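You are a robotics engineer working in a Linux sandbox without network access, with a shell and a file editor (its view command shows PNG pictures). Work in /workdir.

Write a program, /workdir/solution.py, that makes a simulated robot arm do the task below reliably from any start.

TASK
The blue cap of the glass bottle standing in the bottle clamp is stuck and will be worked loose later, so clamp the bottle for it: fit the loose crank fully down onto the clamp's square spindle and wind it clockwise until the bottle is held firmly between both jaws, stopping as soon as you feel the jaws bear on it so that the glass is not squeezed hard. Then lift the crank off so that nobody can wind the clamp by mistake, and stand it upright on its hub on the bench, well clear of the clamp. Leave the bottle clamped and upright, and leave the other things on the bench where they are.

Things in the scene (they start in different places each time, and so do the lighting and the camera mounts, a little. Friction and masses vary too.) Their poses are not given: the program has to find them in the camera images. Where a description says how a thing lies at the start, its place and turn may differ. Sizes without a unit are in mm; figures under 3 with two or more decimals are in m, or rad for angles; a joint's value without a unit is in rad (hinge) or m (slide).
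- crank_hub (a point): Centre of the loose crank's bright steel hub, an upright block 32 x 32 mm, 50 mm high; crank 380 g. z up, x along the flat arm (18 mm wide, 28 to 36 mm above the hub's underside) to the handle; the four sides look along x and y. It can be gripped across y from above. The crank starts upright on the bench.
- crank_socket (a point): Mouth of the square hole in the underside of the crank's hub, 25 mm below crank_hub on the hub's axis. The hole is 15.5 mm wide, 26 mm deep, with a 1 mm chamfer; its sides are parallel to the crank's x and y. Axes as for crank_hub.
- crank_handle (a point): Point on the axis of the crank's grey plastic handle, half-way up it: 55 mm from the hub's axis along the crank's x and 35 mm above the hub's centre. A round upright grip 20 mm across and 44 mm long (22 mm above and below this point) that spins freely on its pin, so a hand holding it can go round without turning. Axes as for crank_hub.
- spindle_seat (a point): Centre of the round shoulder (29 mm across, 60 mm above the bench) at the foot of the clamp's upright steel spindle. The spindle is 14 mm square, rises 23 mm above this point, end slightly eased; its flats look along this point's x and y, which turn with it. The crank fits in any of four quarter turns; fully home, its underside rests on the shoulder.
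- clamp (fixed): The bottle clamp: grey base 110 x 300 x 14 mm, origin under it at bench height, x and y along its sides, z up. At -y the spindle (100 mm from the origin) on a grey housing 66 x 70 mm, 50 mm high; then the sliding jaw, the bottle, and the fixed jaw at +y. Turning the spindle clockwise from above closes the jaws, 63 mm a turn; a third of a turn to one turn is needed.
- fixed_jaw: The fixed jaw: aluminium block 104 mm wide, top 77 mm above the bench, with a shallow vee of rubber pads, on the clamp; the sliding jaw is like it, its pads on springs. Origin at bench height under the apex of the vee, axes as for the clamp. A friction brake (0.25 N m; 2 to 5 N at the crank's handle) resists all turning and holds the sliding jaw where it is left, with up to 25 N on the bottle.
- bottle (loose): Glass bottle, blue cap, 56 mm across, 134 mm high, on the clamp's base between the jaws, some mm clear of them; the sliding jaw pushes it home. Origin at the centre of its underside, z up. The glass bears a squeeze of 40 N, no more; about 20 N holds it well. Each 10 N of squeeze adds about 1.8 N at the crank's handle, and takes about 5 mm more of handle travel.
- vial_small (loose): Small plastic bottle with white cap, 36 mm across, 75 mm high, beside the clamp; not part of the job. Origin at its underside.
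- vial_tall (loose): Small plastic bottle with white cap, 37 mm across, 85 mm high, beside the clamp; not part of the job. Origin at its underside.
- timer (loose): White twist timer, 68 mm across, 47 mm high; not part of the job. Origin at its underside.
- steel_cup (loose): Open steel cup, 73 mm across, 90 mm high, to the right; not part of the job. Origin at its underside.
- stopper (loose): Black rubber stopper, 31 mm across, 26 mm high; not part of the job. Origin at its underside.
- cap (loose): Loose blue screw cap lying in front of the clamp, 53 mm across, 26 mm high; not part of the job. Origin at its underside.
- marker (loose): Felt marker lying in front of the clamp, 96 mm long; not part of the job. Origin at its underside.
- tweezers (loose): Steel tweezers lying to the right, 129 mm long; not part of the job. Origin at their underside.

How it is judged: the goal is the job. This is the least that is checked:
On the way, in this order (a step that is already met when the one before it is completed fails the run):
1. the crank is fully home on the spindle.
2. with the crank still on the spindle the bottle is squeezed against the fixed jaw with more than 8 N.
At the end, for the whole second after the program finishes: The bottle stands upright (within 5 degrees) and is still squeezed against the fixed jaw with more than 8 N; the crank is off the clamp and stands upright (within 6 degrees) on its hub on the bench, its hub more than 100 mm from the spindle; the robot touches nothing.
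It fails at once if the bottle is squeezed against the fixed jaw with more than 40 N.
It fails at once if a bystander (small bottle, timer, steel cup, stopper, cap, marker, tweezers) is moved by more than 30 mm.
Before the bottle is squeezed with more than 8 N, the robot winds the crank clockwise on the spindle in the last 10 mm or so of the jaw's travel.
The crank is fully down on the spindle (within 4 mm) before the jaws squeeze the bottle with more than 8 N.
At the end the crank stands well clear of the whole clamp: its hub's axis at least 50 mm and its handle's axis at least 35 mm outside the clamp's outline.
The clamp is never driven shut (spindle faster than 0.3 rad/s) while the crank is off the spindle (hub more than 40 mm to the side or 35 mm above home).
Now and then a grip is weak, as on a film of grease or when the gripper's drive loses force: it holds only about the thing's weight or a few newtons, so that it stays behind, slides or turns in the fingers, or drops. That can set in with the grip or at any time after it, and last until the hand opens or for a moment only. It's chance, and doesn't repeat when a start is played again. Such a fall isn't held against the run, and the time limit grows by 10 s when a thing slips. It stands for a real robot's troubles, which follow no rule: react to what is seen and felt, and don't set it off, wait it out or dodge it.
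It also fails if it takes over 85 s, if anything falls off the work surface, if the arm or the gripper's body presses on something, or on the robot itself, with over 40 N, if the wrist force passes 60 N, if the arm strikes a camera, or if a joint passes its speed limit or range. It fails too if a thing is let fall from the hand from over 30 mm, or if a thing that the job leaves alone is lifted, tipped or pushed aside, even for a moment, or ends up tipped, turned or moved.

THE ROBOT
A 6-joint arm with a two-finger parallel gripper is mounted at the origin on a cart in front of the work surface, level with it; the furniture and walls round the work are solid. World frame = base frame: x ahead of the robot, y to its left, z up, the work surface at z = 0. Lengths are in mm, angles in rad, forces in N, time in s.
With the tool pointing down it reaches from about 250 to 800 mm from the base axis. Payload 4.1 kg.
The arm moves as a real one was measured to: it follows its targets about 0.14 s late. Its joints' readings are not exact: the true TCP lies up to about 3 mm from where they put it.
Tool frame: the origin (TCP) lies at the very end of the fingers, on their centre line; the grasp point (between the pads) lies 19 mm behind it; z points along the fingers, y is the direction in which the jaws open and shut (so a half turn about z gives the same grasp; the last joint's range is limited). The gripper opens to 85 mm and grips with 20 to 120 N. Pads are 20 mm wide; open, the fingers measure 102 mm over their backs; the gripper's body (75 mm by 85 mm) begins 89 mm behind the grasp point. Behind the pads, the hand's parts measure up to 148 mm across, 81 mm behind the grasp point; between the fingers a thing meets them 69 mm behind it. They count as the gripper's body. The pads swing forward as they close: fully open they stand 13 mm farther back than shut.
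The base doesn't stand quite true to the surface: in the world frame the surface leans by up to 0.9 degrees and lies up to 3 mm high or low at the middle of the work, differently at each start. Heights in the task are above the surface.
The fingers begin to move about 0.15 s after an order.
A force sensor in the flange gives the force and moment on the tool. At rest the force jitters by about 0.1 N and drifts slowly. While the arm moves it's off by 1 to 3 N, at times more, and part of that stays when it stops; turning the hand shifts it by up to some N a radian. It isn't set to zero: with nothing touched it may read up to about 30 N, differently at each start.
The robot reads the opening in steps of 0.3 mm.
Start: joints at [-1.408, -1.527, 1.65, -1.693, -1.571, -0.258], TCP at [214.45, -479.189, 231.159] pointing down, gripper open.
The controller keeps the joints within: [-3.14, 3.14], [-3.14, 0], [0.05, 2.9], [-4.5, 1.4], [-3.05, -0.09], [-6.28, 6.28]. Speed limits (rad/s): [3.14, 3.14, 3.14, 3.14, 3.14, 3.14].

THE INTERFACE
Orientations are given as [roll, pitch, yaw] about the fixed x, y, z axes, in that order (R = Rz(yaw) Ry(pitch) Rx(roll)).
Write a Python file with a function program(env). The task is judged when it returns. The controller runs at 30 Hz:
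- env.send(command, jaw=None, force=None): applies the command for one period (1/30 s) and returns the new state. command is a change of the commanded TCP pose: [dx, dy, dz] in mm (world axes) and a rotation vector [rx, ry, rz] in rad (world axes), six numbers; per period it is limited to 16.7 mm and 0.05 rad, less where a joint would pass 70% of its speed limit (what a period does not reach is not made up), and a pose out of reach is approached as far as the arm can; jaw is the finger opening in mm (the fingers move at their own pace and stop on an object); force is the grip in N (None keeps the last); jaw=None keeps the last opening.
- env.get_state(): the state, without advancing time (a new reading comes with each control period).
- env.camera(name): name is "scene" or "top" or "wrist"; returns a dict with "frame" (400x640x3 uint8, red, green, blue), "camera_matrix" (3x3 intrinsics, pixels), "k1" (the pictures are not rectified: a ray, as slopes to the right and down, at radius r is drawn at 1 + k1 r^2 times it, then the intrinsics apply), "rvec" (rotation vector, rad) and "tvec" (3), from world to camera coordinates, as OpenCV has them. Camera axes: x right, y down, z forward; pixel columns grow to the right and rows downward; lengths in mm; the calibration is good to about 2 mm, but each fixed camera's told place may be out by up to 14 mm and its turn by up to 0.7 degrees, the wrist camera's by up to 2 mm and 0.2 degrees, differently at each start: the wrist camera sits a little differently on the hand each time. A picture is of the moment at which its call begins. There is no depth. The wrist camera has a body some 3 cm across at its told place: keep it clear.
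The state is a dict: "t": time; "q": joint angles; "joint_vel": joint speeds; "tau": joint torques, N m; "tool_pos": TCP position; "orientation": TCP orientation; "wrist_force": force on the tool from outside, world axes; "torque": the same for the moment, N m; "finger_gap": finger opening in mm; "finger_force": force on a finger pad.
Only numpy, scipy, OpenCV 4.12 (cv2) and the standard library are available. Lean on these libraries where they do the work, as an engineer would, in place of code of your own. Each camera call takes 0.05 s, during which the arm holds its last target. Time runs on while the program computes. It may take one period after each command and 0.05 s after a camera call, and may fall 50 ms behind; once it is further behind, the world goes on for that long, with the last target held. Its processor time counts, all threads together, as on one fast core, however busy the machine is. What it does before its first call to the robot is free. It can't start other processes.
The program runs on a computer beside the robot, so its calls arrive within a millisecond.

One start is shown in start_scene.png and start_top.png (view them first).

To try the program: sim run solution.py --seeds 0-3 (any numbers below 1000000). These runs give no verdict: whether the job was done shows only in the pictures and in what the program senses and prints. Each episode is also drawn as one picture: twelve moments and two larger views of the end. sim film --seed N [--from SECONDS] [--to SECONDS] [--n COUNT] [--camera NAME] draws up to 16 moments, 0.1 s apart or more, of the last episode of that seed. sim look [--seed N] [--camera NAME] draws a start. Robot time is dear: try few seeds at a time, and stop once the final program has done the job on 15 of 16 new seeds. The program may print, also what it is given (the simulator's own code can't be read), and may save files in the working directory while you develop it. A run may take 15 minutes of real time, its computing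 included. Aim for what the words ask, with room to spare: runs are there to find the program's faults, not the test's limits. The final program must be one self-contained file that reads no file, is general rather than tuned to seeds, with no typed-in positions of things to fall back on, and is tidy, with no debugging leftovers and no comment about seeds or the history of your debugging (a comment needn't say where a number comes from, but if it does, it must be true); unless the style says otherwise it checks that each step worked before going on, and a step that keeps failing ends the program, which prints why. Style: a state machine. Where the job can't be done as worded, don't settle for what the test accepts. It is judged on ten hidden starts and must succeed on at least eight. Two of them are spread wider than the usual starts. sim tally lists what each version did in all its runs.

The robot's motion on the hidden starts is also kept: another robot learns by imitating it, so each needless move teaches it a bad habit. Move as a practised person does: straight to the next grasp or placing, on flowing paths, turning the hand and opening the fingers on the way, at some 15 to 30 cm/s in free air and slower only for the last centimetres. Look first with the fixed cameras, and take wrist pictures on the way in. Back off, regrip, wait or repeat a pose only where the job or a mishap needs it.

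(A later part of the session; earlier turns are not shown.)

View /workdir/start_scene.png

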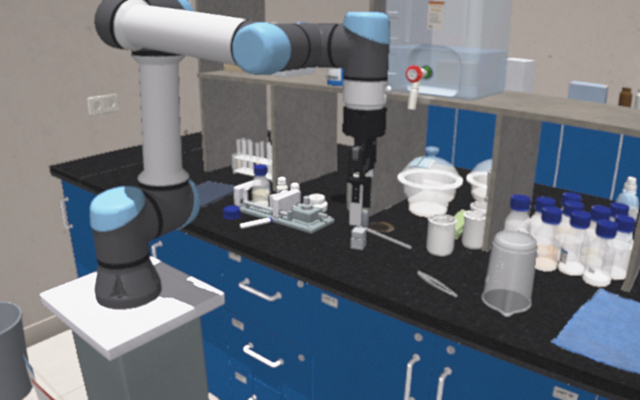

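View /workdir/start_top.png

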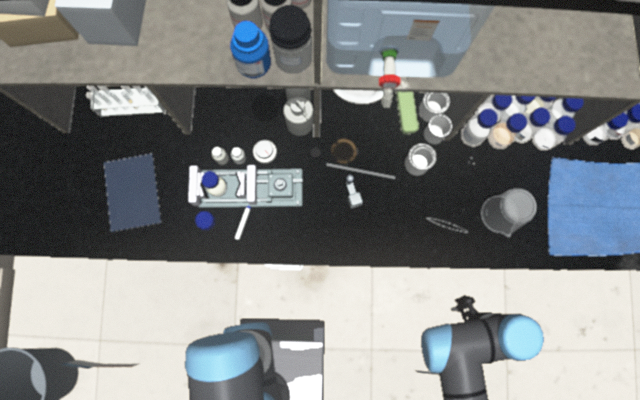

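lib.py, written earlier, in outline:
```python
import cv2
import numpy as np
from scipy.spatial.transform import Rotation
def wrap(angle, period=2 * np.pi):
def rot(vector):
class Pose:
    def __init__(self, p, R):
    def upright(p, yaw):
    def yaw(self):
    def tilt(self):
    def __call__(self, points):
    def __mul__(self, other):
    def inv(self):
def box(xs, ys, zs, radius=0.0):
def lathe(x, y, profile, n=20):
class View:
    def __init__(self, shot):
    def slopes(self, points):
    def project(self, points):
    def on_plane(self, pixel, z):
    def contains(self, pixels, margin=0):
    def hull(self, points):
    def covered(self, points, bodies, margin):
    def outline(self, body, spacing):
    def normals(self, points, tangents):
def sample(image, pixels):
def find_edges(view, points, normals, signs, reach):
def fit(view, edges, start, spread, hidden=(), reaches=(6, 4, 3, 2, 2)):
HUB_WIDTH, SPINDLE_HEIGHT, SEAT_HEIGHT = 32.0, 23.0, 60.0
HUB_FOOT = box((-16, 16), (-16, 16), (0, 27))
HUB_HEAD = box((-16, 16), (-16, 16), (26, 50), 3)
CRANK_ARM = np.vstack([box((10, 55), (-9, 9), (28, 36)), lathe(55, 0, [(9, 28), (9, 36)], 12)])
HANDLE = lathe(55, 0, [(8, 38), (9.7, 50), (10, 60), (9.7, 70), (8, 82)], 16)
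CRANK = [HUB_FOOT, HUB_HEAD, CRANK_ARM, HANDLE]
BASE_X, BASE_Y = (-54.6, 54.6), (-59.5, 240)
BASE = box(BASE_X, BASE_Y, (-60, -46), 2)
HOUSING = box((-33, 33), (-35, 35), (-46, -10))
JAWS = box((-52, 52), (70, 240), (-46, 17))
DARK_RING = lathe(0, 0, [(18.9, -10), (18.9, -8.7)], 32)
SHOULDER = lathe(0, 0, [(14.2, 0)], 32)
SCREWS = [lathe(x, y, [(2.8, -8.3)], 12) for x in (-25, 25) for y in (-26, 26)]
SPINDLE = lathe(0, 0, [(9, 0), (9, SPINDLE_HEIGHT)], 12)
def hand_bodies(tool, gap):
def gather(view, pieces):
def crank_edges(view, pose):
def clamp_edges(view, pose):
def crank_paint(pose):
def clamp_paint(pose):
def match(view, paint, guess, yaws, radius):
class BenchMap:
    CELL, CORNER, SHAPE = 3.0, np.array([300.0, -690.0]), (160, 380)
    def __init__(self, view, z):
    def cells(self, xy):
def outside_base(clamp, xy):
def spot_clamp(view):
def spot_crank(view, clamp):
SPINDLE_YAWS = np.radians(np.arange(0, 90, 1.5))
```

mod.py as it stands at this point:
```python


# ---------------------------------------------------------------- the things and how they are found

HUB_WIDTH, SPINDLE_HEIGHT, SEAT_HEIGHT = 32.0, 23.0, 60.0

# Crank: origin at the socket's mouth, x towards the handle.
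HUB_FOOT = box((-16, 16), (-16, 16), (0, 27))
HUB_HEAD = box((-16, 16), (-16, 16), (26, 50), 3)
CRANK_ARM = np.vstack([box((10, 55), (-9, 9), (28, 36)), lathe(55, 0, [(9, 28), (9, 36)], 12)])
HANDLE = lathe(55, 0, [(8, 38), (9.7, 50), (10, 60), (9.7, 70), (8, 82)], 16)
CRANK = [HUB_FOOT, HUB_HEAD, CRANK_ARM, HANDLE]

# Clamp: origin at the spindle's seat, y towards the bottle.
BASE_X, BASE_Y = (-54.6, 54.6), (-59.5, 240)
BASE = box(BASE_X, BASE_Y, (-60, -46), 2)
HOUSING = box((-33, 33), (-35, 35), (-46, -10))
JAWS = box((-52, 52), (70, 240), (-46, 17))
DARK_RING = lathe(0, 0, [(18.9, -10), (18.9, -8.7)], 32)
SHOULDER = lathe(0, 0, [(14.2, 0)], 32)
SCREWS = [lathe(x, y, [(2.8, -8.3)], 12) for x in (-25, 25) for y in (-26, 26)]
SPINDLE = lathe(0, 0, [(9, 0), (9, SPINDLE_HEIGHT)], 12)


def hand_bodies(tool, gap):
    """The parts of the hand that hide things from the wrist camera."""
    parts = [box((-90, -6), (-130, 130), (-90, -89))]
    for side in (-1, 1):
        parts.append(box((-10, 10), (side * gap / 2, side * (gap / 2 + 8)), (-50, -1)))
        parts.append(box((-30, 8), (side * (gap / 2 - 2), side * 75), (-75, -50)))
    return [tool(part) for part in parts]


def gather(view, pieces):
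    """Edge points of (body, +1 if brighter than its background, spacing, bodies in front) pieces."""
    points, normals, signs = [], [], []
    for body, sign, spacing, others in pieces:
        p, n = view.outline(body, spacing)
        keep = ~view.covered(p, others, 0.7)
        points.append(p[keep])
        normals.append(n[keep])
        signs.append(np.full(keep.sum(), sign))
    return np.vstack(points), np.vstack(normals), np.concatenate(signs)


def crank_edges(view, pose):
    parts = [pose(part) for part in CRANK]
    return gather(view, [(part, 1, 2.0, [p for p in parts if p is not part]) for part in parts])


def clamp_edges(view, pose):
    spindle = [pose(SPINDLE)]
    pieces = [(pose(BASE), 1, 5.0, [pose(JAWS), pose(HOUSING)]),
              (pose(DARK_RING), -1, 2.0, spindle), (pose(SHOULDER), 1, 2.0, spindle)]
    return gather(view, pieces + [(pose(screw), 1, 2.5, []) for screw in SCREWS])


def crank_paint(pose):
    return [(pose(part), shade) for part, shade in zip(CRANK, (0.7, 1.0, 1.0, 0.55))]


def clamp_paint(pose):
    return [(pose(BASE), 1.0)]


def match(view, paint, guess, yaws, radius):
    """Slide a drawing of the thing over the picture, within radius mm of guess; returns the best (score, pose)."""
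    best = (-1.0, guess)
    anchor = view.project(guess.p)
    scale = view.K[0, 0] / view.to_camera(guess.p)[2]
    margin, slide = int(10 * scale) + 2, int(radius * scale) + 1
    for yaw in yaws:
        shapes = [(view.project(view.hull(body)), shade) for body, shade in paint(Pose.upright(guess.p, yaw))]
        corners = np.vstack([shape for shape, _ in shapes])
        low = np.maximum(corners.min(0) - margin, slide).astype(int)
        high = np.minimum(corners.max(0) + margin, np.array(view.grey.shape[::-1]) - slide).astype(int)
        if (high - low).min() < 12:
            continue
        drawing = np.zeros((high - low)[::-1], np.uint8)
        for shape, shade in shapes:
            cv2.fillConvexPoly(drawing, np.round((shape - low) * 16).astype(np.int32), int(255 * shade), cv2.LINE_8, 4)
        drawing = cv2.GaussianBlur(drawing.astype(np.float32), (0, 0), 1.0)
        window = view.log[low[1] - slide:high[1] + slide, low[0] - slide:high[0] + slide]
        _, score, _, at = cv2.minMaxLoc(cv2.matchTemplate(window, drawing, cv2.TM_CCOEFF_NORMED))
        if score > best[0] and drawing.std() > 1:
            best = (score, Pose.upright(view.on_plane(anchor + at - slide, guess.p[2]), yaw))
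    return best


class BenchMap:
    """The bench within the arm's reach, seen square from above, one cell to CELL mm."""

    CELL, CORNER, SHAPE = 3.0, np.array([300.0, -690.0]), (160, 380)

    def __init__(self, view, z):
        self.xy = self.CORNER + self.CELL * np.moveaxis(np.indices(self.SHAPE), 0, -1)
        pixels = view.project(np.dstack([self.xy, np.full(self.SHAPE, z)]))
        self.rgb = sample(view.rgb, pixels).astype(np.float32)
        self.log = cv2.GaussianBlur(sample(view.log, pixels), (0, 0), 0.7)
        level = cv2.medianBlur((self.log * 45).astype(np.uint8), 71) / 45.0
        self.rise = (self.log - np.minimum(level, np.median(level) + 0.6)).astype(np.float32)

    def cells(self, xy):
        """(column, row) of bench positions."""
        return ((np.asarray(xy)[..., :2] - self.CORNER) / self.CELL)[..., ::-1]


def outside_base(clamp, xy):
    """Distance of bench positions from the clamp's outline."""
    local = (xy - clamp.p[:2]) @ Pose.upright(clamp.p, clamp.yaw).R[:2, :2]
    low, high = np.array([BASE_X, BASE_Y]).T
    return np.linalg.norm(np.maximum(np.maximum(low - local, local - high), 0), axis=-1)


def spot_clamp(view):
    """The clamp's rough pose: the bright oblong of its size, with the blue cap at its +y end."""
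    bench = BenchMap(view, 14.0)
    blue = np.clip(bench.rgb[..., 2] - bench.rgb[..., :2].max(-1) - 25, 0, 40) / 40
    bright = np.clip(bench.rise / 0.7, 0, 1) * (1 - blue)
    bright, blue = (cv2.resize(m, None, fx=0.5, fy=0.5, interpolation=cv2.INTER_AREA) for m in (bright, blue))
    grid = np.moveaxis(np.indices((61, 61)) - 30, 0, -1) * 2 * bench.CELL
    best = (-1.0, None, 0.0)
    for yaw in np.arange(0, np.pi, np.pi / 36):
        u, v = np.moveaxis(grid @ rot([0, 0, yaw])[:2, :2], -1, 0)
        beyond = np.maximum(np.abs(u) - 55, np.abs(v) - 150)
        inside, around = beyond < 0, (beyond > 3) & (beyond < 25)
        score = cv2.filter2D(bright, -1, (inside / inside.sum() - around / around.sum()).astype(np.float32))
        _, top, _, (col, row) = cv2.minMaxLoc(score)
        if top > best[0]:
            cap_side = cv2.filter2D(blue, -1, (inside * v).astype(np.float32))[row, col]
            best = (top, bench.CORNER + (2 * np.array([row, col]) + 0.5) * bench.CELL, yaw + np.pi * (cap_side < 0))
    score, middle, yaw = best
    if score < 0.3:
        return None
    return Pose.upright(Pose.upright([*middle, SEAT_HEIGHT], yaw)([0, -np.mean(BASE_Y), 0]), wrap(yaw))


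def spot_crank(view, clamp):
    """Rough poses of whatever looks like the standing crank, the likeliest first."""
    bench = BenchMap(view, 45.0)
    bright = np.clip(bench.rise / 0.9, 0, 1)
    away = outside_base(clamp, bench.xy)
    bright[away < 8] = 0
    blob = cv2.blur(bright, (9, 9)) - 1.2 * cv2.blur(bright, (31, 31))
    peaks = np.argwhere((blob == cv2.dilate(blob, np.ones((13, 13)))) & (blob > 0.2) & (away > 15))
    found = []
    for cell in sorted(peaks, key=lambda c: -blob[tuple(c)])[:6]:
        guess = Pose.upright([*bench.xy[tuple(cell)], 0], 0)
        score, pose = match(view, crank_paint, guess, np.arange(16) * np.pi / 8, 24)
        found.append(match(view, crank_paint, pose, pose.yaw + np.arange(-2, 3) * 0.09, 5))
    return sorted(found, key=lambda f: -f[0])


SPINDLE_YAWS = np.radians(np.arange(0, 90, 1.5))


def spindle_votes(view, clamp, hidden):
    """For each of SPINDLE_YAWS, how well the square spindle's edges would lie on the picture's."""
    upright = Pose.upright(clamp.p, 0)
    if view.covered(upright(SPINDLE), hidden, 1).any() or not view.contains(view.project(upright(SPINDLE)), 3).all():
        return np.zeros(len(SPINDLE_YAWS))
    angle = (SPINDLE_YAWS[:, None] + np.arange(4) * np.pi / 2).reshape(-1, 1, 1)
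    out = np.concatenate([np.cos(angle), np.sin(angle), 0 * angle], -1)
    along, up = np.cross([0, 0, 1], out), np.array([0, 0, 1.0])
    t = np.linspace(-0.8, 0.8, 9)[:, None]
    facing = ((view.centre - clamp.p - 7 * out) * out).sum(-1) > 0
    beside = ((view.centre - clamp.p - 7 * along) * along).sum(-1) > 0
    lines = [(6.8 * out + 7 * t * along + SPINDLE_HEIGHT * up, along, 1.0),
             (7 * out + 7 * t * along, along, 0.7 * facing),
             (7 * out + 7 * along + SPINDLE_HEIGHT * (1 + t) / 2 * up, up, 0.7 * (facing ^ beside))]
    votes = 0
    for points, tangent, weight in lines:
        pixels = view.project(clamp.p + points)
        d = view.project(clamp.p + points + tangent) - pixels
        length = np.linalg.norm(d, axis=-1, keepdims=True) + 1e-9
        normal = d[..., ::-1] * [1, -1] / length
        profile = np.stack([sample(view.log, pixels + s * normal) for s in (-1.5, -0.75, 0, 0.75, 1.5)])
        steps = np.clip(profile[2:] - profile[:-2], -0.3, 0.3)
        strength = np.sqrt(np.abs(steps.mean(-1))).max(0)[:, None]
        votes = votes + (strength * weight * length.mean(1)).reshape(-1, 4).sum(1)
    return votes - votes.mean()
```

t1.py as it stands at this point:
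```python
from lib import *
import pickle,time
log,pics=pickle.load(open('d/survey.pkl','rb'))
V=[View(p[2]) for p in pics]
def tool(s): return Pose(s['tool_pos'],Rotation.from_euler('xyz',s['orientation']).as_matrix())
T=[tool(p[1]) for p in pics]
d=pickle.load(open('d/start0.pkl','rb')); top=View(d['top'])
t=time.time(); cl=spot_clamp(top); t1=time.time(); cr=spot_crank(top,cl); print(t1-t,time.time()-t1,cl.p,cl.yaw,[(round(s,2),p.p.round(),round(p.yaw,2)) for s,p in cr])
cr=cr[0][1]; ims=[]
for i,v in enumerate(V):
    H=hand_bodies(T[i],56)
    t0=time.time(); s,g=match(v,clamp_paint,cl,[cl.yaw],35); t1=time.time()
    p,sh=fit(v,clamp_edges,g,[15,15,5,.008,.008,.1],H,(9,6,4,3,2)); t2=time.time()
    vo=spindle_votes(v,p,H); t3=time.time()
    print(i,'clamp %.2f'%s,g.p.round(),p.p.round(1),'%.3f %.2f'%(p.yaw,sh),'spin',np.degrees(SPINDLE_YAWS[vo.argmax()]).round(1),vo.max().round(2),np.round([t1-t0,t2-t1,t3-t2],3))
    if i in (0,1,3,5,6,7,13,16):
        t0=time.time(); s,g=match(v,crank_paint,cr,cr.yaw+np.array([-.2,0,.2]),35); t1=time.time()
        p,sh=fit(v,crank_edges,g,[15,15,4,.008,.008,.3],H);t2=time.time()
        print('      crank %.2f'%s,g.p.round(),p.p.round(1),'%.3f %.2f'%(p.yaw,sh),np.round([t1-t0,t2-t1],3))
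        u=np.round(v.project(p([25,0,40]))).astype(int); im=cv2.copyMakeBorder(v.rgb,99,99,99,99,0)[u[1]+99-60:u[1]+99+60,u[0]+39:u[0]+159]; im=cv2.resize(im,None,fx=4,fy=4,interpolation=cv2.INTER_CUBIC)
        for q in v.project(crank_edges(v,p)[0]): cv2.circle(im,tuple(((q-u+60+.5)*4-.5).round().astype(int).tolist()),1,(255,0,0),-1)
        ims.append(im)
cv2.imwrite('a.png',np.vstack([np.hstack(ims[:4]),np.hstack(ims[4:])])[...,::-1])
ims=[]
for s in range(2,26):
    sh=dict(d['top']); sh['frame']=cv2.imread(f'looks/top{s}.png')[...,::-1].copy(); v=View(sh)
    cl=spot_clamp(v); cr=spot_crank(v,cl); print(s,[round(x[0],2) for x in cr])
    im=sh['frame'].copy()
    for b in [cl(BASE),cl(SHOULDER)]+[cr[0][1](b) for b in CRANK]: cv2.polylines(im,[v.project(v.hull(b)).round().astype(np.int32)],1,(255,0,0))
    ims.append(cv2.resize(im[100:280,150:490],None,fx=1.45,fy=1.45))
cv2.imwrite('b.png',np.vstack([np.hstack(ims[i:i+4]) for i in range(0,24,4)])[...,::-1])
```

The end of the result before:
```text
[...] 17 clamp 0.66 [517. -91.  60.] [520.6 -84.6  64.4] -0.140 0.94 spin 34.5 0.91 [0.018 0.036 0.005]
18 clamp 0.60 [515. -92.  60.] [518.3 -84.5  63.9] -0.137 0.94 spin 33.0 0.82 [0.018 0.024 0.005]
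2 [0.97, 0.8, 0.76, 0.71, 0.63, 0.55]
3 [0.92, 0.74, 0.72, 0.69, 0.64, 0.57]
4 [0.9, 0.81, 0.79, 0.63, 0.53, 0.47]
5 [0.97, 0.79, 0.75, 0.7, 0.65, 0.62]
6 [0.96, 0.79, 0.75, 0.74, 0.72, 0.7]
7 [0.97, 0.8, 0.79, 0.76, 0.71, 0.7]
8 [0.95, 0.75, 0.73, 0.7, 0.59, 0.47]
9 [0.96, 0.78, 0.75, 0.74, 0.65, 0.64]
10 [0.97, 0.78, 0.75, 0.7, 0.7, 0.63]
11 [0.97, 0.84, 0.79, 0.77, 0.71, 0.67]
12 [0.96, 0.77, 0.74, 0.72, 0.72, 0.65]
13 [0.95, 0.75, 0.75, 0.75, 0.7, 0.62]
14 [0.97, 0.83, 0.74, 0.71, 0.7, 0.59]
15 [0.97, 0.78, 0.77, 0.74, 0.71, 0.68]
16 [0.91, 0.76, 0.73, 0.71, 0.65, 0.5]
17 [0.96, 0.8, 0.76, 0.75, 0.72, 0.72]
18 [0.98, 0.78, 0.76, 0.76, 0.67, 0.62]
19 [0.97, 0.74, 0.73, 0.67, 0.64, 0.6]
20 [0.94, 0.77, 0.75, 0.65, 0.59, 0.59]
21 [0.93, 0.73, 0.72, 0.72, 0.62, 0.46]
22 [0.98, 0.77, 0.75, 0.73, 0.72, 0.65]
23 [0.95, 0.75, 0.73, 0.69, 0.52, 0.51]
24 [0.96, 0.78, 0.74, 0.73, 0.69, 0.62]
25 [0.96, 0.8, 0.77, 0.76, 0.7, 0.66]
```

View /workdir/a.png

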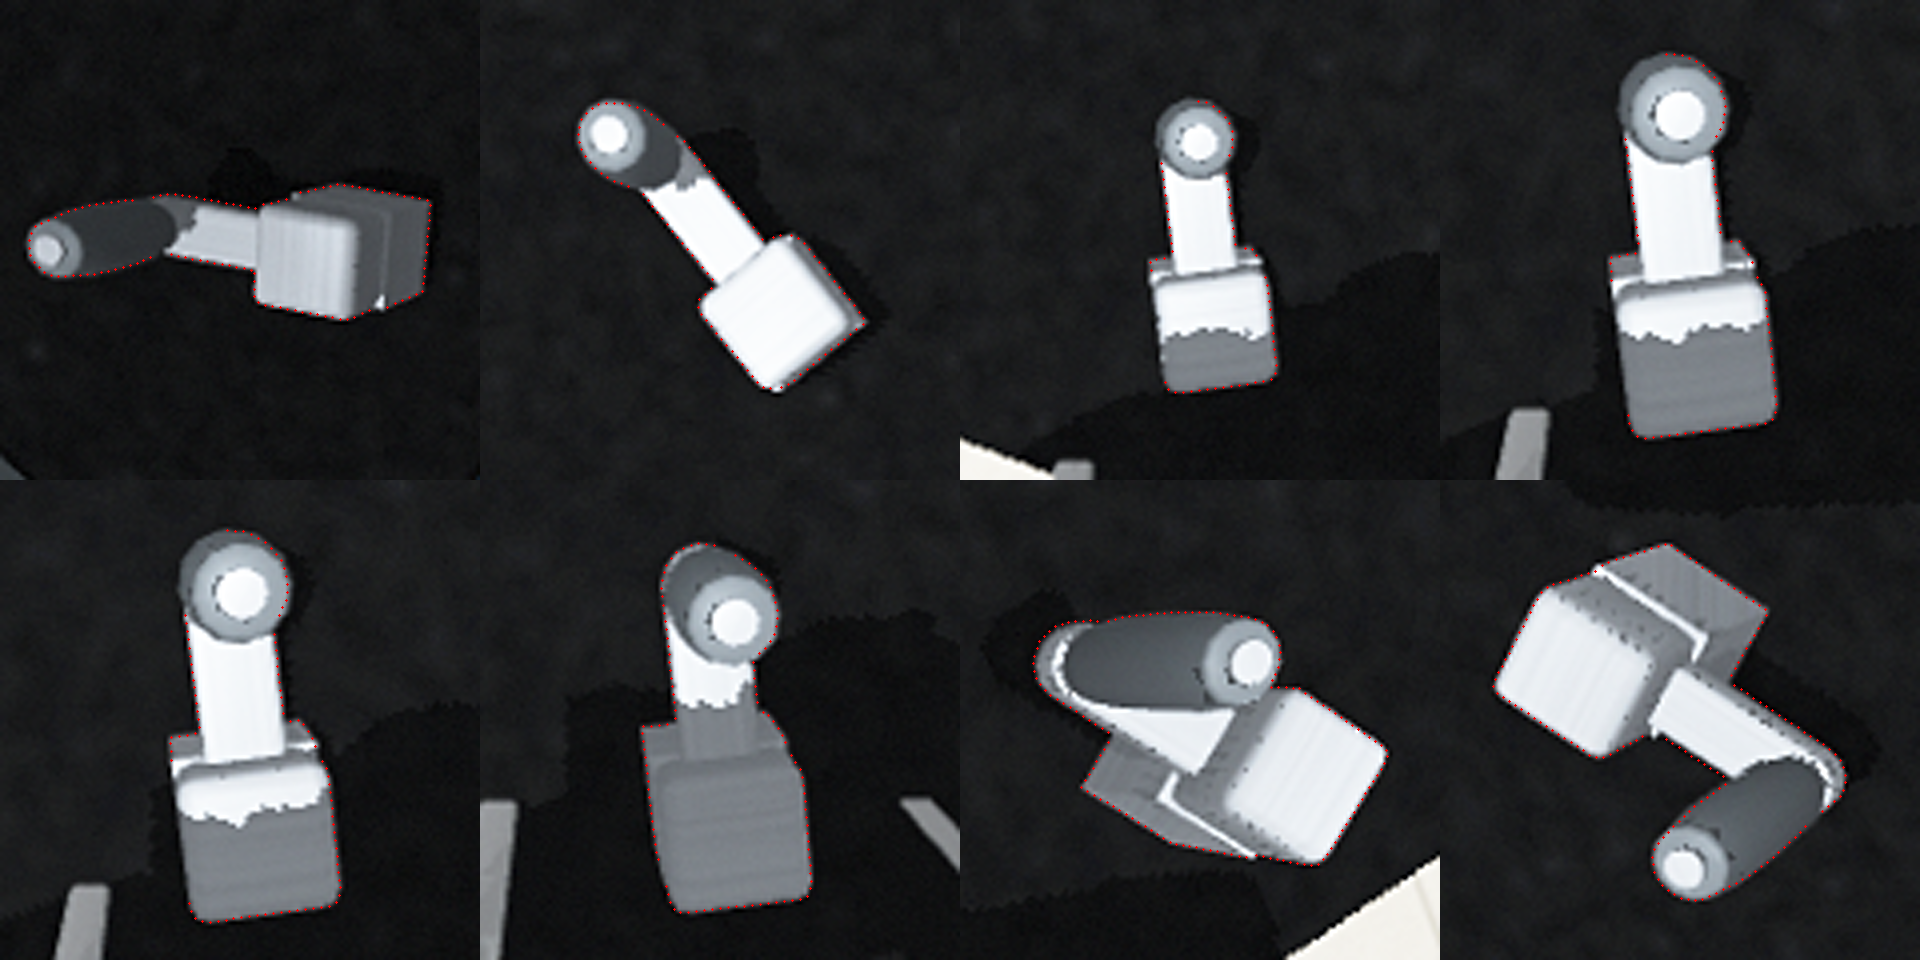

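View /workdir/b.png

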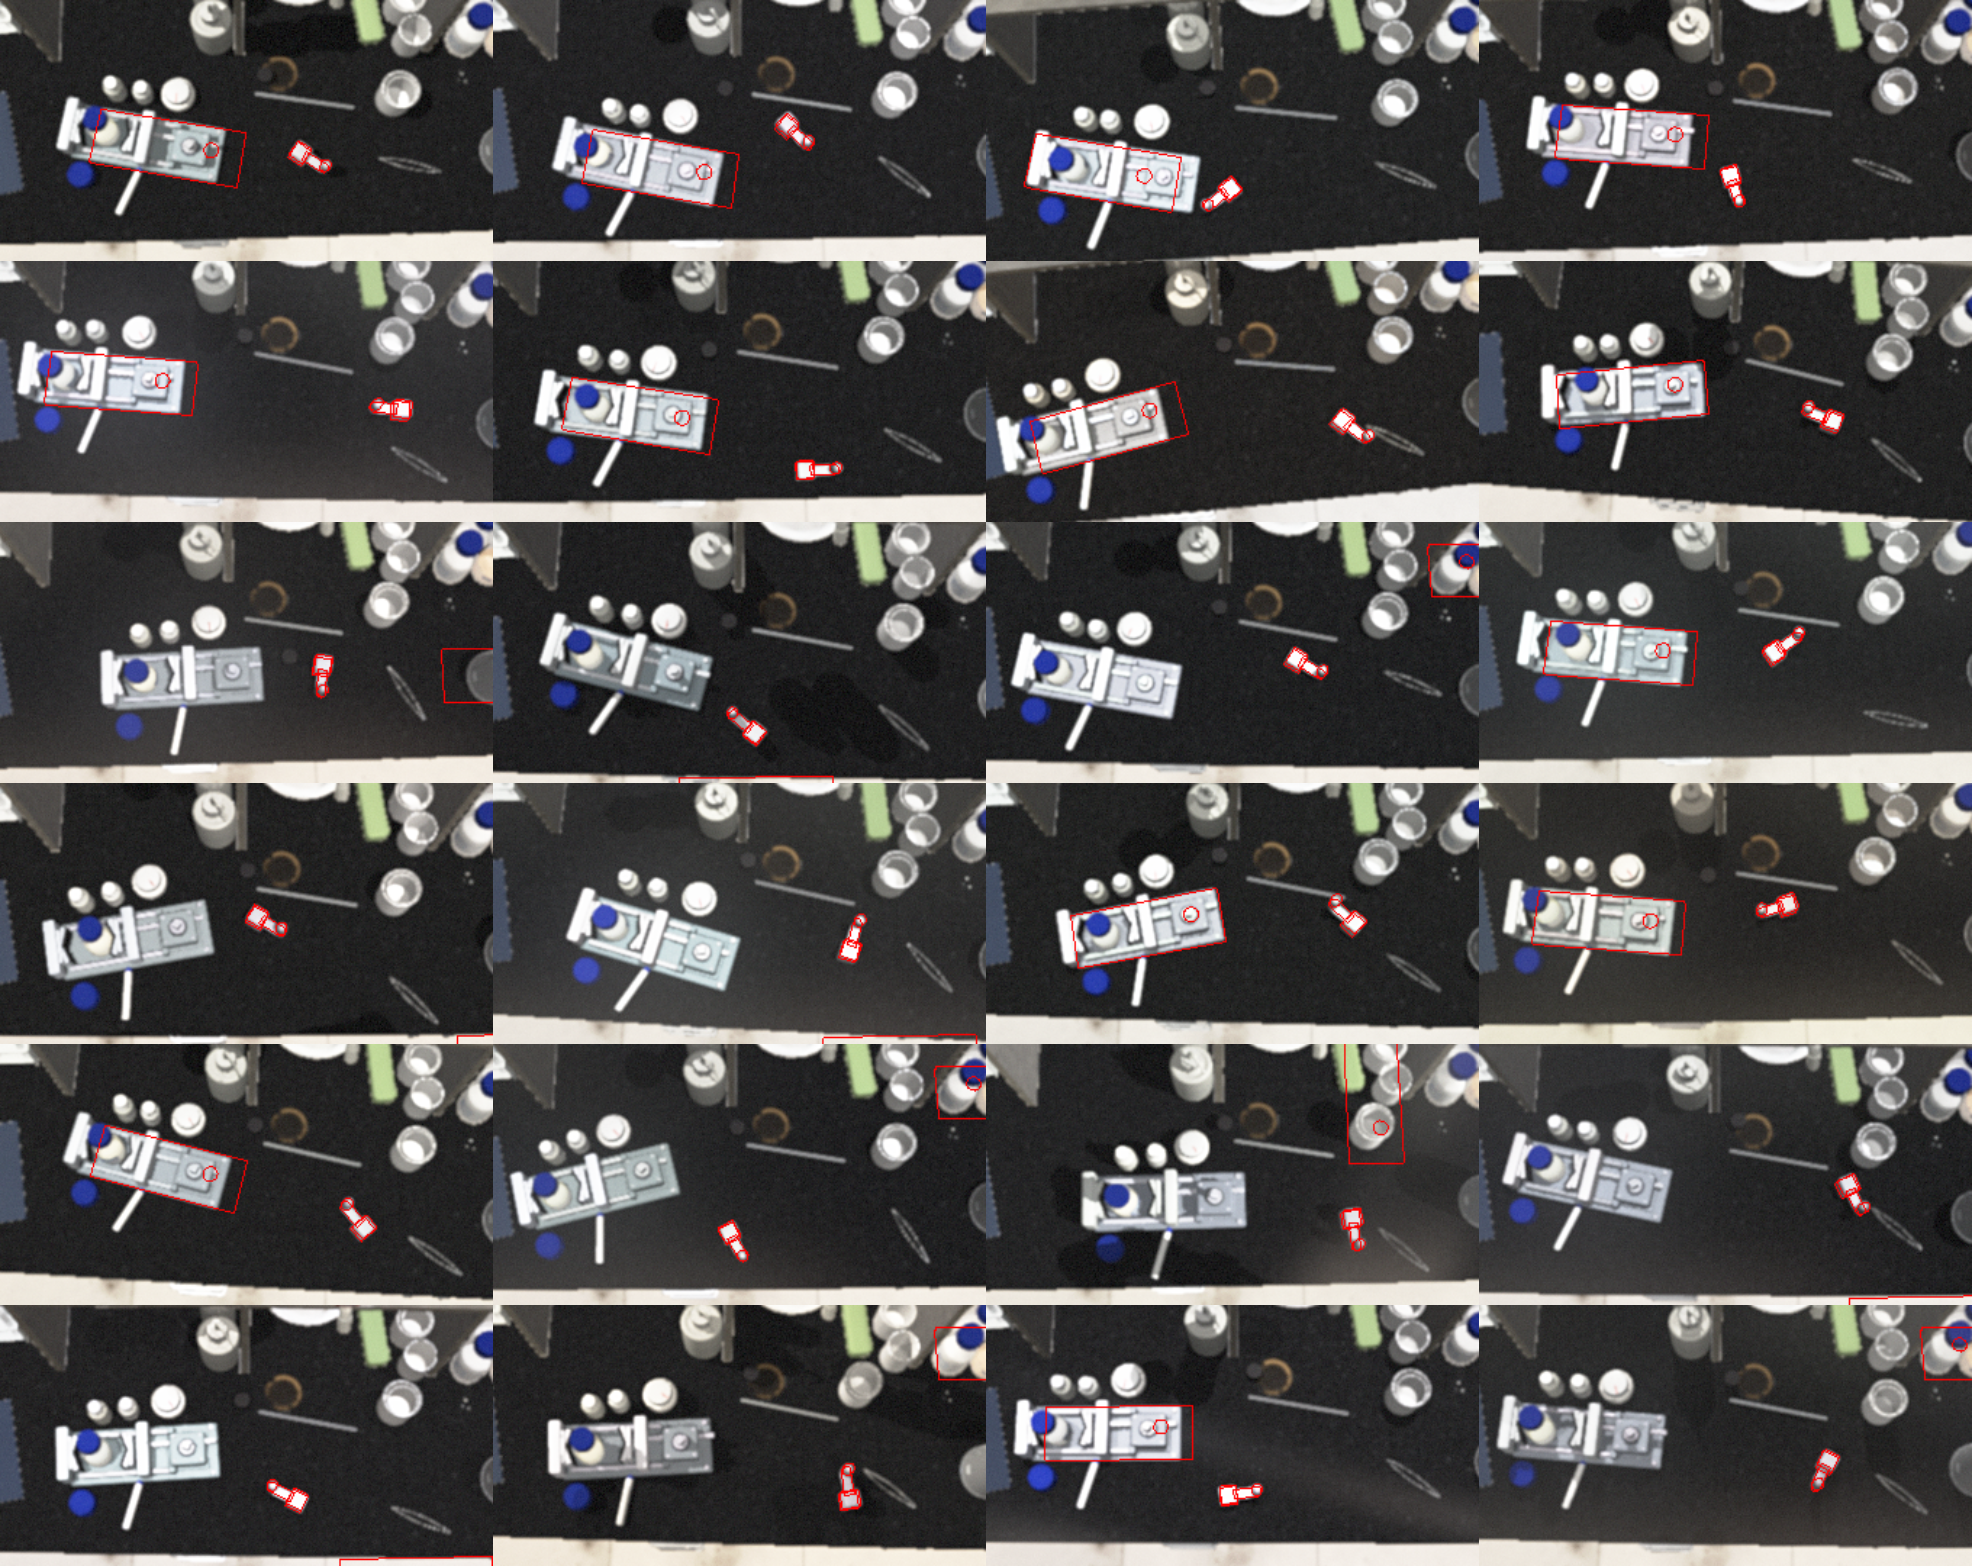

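```bash
cd /workdir; python3 - <<'E'
s=open('mod.py').read()
a=s.index('def crank_paint'); b=s.index('SPINDLE_YAWS = ')
new='''def brightness_steps(view, pixels, normals, width):
    """How clearly the picture darkens along the normals, from -1 to 1."""
    pixels, normals = np.broadcast_arrays(pixels, normals)
    flat, step = pixels.reshape(-1, pixels.shape[-2], 2), width * normals.reshape(-1, pixels.shape[-2], 2)
    drop = sample(view.log, flat - step) - sample(view.log, flat + step)
    return np.clip(drop / 0.4, -1, 1).reshape(pixels.shape[:-1])


def slide(view, edges, guess, radius, hidden):
    """Shift a rough pose over the bench, by up to radius mm, to where its edges show best."""
    points, normals, signs = edges(view, guess)
    pixels = view.project(points)
    seen = view.contains(pixels, 4) & ~view.covered(points, hidden, 2.5)
    if seen.sum() < 30:
        return guess
    seen = np.flatnonzero(seen)[::2]
    middle = points[seen].mean(0)
    span = np.arange(-radius, radius + 1, 2.5)
    shifts = np.stack(np.meshgrid(span, span, [0.0]), -1).reshape(-1, 3)
    moves = view.project(middle + shifts) - view.project(middle)
    steps = brightness_steps(view, pixels[seen] + moves[:, None], normals[seen] * signs[seen, None], 2.0)
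    return Pose(guess.p + shifts[steps.mean(1).argmax()], guess.R)


def match_crank(view, guess, yaws, radius):
    """Correlate drawings of the standing crank with the picture near guess; returns the best (score, pose)."""
    best = (-1.0, guess)
    anchor = view.project(guess.p)
    scale = view.K[0, 0] / view.to_camera(guess.p)[2]
    margin, play = int(10 * scale) + 2, int(radius * scale) + 1
    for yaw in yaws:
        pose = Pose.upright(guess.p, yaw)
        shapes = [view.project(pose(part)) for part in CRANK]
        low = (np.vstack(shapes).min(0) - margin).astype(int)
        high = (np.vstack(shapes).max(0) + margin).astype(int)
        if not view.contains(np.array([low, high]), play).all():
            continue
        drawing = np.zeros((high - low)[::-1], np.float32)
        for shape, shade in zip(shapes, (0.7, 1.0, 1.0, 0.55)):
            cv2.fillConvexPoly(drawing, cv2.convexHull(np.int32((shape - low) * 16)), shade, cv2.LINE_8, 4)
        window = view.log[low[1] - play:high[1] + play, low[0] - play:high[0] + play]
        scores = cv2.matchTemplate(window, cv2.GaussianBlur(drawing, (0, 0), 1.0), cv2.TM_CCOEFF_NORMED)
        _, score, _, at = cv2.minMaxLoc(scores)
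        if score > best[0]:
            best = (score, Pose.upright(view.on_plane(anchor + at - play, guess.p[2]), yaw))
    return best


class BenchMap:
    """The plane at height z within the arm's reach, seen square from above."""

    CELL, CORNER, SHAPE = 3.0, np.array([300.0, -690.0]), (160, 380)

    def __init__(self, view, z):
        self.xy = self.CORNER + self.CELL * np.moveaxis(np.indices(self.SHAPE), 0, -1)
        pixels = view.project(np.dstack([self.xy, np.full(self.SHAPE, z)]))
        self.rgb = sample(view.rgb, pixels).astype(np.float32)
        self.log = sample(view.log, pixels)

    def rise(self, size):
        """How much brighter each cell is than its surroundings, for things under size mm across."""
        kernel = np.ones((int(size / self.CELL) | 1,) * 2, np.uint8)
        return cv2.morphologyEx(cv2.GaussianBlur(self.log, (0, 0), 1.2), cv2.MORPH_TOPHAT, kernel)

    def at(self, image, xy):
        return sample(image, ((xy - self.CORNER) / self.CELL)[..., ::-1])


def outside_base(clamp, xy):
    """Distance of bench positions from the clamp's outline."""
    local = (xy - clamp.p[:2]) @ Pose.upright(clamp.p, clamp.yaw).R[:2, :2]
    low, high = np.array([BASE_X, BASE_Y]).T
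    return np.linalg.norm(np.maximum(np.maximum(low - local, local - high), 0), axis=-1)


def spot_clamp(view):
    """The clamp's rough pose: the outline of its base, sought round each blue cap. None if there is none."""
    caps = BenchMap(view, CAP_HEIGHT)
    red, green, blue = np.moveaxis(caps.rgb, -1, 0)
    _, _, stats, centres = cv2.connectedComponentsWithStats(np.uint8(blue > 1.6 * np.maximum(red, green) + 10))
    area = stats[:, cv2.CC_STAT_AREA] * caps.CELL ** 2

    def edge_score(points, outward):
        pixels = view.project(points)
        normals = view.project(points + outward) - pixels
        normals /= np.linalg.norm(normals, axis=-1, keepdims=True)
        return brightness_steps(view, pixels, normals, 1.3).mean(-1)

    yaws, sideways, lengths = np.radians(np.arange(-180, 180, 2)), np.arange(-12, 13, 3), np.arange(170, 290, 2)
    x = np.c_[np.cos(yaws), np.sin(yaws), 0 * yaws][:, None, None]
    y = np.cross([0, 0, 1], x)
    best = (0.5, None)
    for centre in centres[(area > 500) & (area < 4000)]:
        foot = np.r_[caps.CORNER + caps.CELL * centre[::-1], 12.0]
        axis = foot + sideways[:, None, None] * x - np.linspace(10, 200, 16)[:, None] * y
        sides = np.minimum(*(edge_score(axis + side * BASE_X[1] * x, side * x) for side in (-1, 1)))
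        i, j = np.unravel_index(sides.argmax(), sides.shape)
        u, v = x[i, 0, 0], y[i, 0, 0]
        ends = foot + sideways[j] * u - lengths[:, None, None] * v
        end = edge_score(ends + np.linspace(-48, 48, 12)[:, None] * u, -v)
        k = cv2.GaussianBlur(end, (0, 0), 1.5).argmax()
        score = min(sides[i, j], end[k])
        if score > best[0]:
            best = (score, Pose.upright([*(ends[k, 0] - BASE_Y[0] * v)[:2], SEAT_HEIGHT], yaws[i]))
    return best[1]


def spot_crank(view, clamp):
    """The standing crank's rough pose: the small bright thing that looks most like it. None if nothing does."""
    bench = BenchMap(view, 45.0)
    bright = np.clip(bench.rise(110) - 0.2, 0, 0.9) / 0.9
    away = outside_base(clamp, bench.xy)
    bright[away < 8] = 0
    blob = cv2.blur(bright, (9, 9)) - 1.2 * cv2.blur(bright, (31, 31))
    peaks = np.argwhere((blob == cv2.dilate(blob, np.ones((13, 13)))) & (blob > 0.2) & (away > 15))
    best = (0.7, None)
    for cell in sorted(peaks, key=lambda c: -blob[tuple(c)])[:8]:
        _, pose = match_crank(view, Pose.upright([*bench.xy[tuple(cell)], 0], 0), np.arange(16) * np.pi / 8, 24)
        best = max(best, match_crank(view, pose, pose.yaw + np.arange(-2, 3) * 0.09, 5), key=lambda b: b[0])
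        if best[0] > 0.9:
            break
    return best[1]


def jaw_position(view, clamp, hidden):
    """How far the middle of the sliding jaw's block is from the spindle, or None if it is not clearly seen."""
    places = np.arange(50, 140, 0.5)
    across = np.linspace(-45, 45, 19)
    scores = []
    for side in (-1, 1):
        local = np.stack(np.broadcast_arrays(across, places[:, None] + side * JAW_THICKNESS / 2, 16.5), -1)
        points = clamp(local)
        pixels = view.project(points)
        normals = view.normals(points[:, 9], clamp.R[:, 0])[:, None]
        normals *= np.sign(((view.project(points[:, 9] + side * clamp.R[:, 1]) - pixels[:, 9]) * normals[:, 0]).sum())
        seen = view.contains(pixels, 3) & ~view.covered(points.reshape(-1, 3), hidden, 2).reshape(pixels.shape[:2])
        scores.append((brightness_steps(view, pixels, normals, 1.5) * seen).mean(1))
    score = cv2.GaussianBlur(np.sqrt(np.maximum(scores, 0).prod(0)), (0, 0), 2).ravel()
    return places[score.argmax()] if score.max() > 0.4 else None


'''
s=s[:a]+new+s[b:]
s=s.replace('HUB_WIDTH, SPINDLE_HEIGHT, SEAT_HEIGHT = 32.0, 23.0, 60.0','HUB_WIDTH, SPINDLE_HEIGHT, SEAT_HEIGHT, CAP_HEIGHT, JAW_THICKNESS = 32.0, 23.0, 60.0, 143.0, 21.0')
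s+='''

def spindle_yaw(votes):
    """The middle of the votes' peak."""
    weight = np.maximum(votes - 0.5 * votes.max(), 0)
    weight[np.abs(wrap(SPINDLE_YAWS - SPINDLE_YAWS[votes.argmax()], np.pi / 2)) > 0.25] = 0
    return np.angle(weight @ np.exp(4j * SPINDLE_YAWS)) / 4
'''
open('mod.py','w').write(s)
E
cat vis.py mod.py > lib.py; cat > t1.py <<'E'
from lib import *
import pickle,time
log,pics=pickle.load(open('d/survey.pkl','rb'))
V=[View(p[2]) for p in pics]
def tool(s): return Pose(s['tool_pos'],Rotation.from_euler('xyz',s['orientation']).as_matrix())
T=[tool(p[1]) for p in pics]
d=pickle.load(open('d/start0.pkl','rb')); top=View(d['top'])
t=time.time(); cl=spot_clamp(top); t1=time.time(); cr=spot_crank(top,cl); print(t1-t,time.time()-t1,cl.p,cl.yaw,cr.p,cr.yaw)
cl=Pose(cl.p+[15,-18,0],cl.R); cr=Pose(cr.p+[15,-18,0],cr.R)
for i,v in enumerate(V):
    H=hand_bodies(T[i],56)
    t0=time.time(); g=slide(v,clamp_edges,cl,35,H); t1=time.time()
    p,sh=fit(v,clamp_edges,g,[15,15,5,.008,.008,.1],H); t2=time.time()
    vo=spindle_votes(v,p,H); j=jaw_position(v,p,H); t3=time.time()
    print(i,'clamp',g.p.round(),p.p.round(1),'%.3f %.2f'%(p.yaw,sh),'spin',np.degrees(spindle_yaw(vo)).round(1),vo.max().round(2),j,np.round([t1-t0,t2-t1,t3-t2],3))
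    if i in (0,1,3,5,6,7,13,16):
        t0=time.time(); g=slide(v,crank_edges,cr,35,H); t1=time.time()
        p,sh=fit(v,crank_edges,g,[15,15,4,.008,.008,.3],H);t2=time.time()
        print('      crank',g.p.round(),p.p.round(1),'%.3f %.2f'%(p.yaw,sh),np.round([t1-t0,t2-t1],3))
ims=[]
for s in range(2,26):
    sh=dict(d['top']); sh['frame']=cv2.imread(f'looks/top{s}.png')[...,::-1].copy(); v=View(sh)
    t=time.time();cl=spot_clamp(v); cr=spot_crank(v,cl); print(round(time.time()-t,2),end=' ')
    im=sh['frame'].copy()
    B=BenchMap(v,0); ob=B.rise(110)>.3; px=v.project(np.c_[B.xy[ob],np.zeros(ob.sum())]).round().astype(int); im[px[:,1],px[:,0],1]=255
    for b in [cl(BASE),cl(SHOULDER)]+[cr(b) for b in CRANK]: cv2.polylines(im,[v.project(v.hull(b)).round().astype(np.int32)],1,(255,0,0))
    ims.append(cv2.resize(im[100:280,150:490],None,fx=1.45,fy=1.45))
cv2.imwrite('b.png',np.vstack([np.hstack(ims[i:i+4]) for i in range(0,24,4)])[...,::-1])
E
python3 t1.py
```

View /workdir/b.png

```text
0.1288437843322754 0.13454461097717285 [529.35469748 -87.28741901  60.        ] -0.13962634015954636 [ 440.66540288 -299.93920557    0.        ] 0.5726990816987242
0 clamp [522. -75.  60.] [522.7 -77.4  60.9] -0.143 0.93 spin 0.0 0.0 None [0.007 0.024 0.008]
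      crank [ 438. -295.    0.] [ 436.4 -295.4    0.9] 0.510 0.93 [0.007 0.02 ]
1 clamp [519. -78.  60.] [519.2 -82.7  64.5] -0.137 0.88 spin 38.3 0.21 None [0.008 0.022 0.011]
      crank [ 436. -298.    0.] [ 435.1 -296.8   -0.7] 0.515 0.96 [0.006 0.02 ]
2 clamp [519. -80.  60.] [519.1 -83.7  64. ] -0.134 0.90 spin 35.5 0.33 None [0.007 0.024 0.013]
3 clamp [519. -80.  60.] [519.1 -83.7  63.9] -0.135 0.90 spin 35.9 0.36 None [0.009 0.018 0.009]
      crank [ 433. -300.    0.] [ 4.343e+02 -2.985e+02 -2.000e-01] 0.512 1.00 [0.006 0.023]
4 clamp [519. -80.  60.] [519.  -83.8  64.1] -0.135 0.94 spin 36.4 0.47 None [0.009 0.023 0.01 ]
5 clamp [519. -83.  60.] [518.9 -83.5  63.5] -0.136 0.92 spin 0.0 0.0 None [0.005 0.023 0.007]
      crank [ 433. -300.    0.] [ 434.3 -298.5    1.6] 0.510 0.97 [0.007 0.02 ]
6 clamp [522. -83.  60.] [518.9 -83.6  63.5] -0.135 0.91 spin 0.0 0.0 None [0.005 0.019 0.007]
      crank [ 433. -300.    0.] [ 434.4 -298.6    1.7] 0.511 0.97 [0.007 0.022]
7 clamp [517. -80.  60.] [518.8 -84.1  64.3] -0.136 0.93 spin 36.4 0.73 None [0.009 0.027 0.014]
      crank [ 433. -300.    0.] [ 434.1 -298.4    1.3] 0.505 0.99 [0.007 0.021]
8 clamp [517. -83.  60.] [518.4 -84.2  64.6] -0.138 0.93 spin 34.8 0.62 88.5 [0.021 0.025 0.011]
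9 clamp [517. -83.  60.] [518.2 -83.9  64.5] -0.138 0.92 spin 39.3 0.54 89.0 [0.009 0.022 0.009]
10 clamp [517. -83.  60.] [518.1 -83.9  64.2] -0.138 0.94 spin 39.7 0.48 89.0 [0.007 0.027 0.011]
11 clamp [517. -83.  60.] [518.  -84.   64.3] -0.138 0.93 spin 36.3 0.52 89.0 [0.01  0.017 0.009]
12 clamp [514. -85.  60.] [517.7 -84.2  63.8] -0.138 0.97 spin 37.2 0.35 89.5 [0.009 0.028 0.011]
13 clamp [517. -80.  60.] [517.1 -81.8  63.4] -0.136 0.87 spin 32.4 0.54 None [0.01  0.019 0.011]
      crank [ 433. -298.    0.] [ 432.  -296.8   -0.7] 0.496 0.96 [0.008 0.017]
14 clamp [517. -78.  60.] [518.9 -80.3  64.4] -0.136 0.90 spin 33.1 0.51 None [0.007 0.016 0.008]
15 clamp [522. -78.  60.] [521.2 -80.7  64.3] -0.140 0.89 spin 36.2 0.54 None [0.007 0.018 0.009]
16 clamp [522. -83.  60.] [522.  -82.8  63.6] -0.138 0.93 spin 37.2 0.49 89.0 [0.008 0.022 0.008]
      crank [ 438. -300.    0.] [ 4.375e+02 -2.980e+02 -2.000e-01] 0.492 0.96 [0.006 0.018]
17 clamp [519. -85.  60.] [520.6 -84.6  64.3] -0.140 0.93 spin 37.9 0.91 89.5 [0.007 0.016 0.008]
18 clamp [517. -85.  60.] [518.3 -84.5  63.9] -0.137 0.94 spin 35.6 0.82 89.5 [0.007 0.019 0.01 ]
0.16 0.24 0.46 0.16 0.17 0.12 0.25 0.15 0.18 0.36 0.16 0.13 0.13 0.15 0.11 0.26 0.15 0.23 0.13 0.13 0.14 0.11 0.13 0.17
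```

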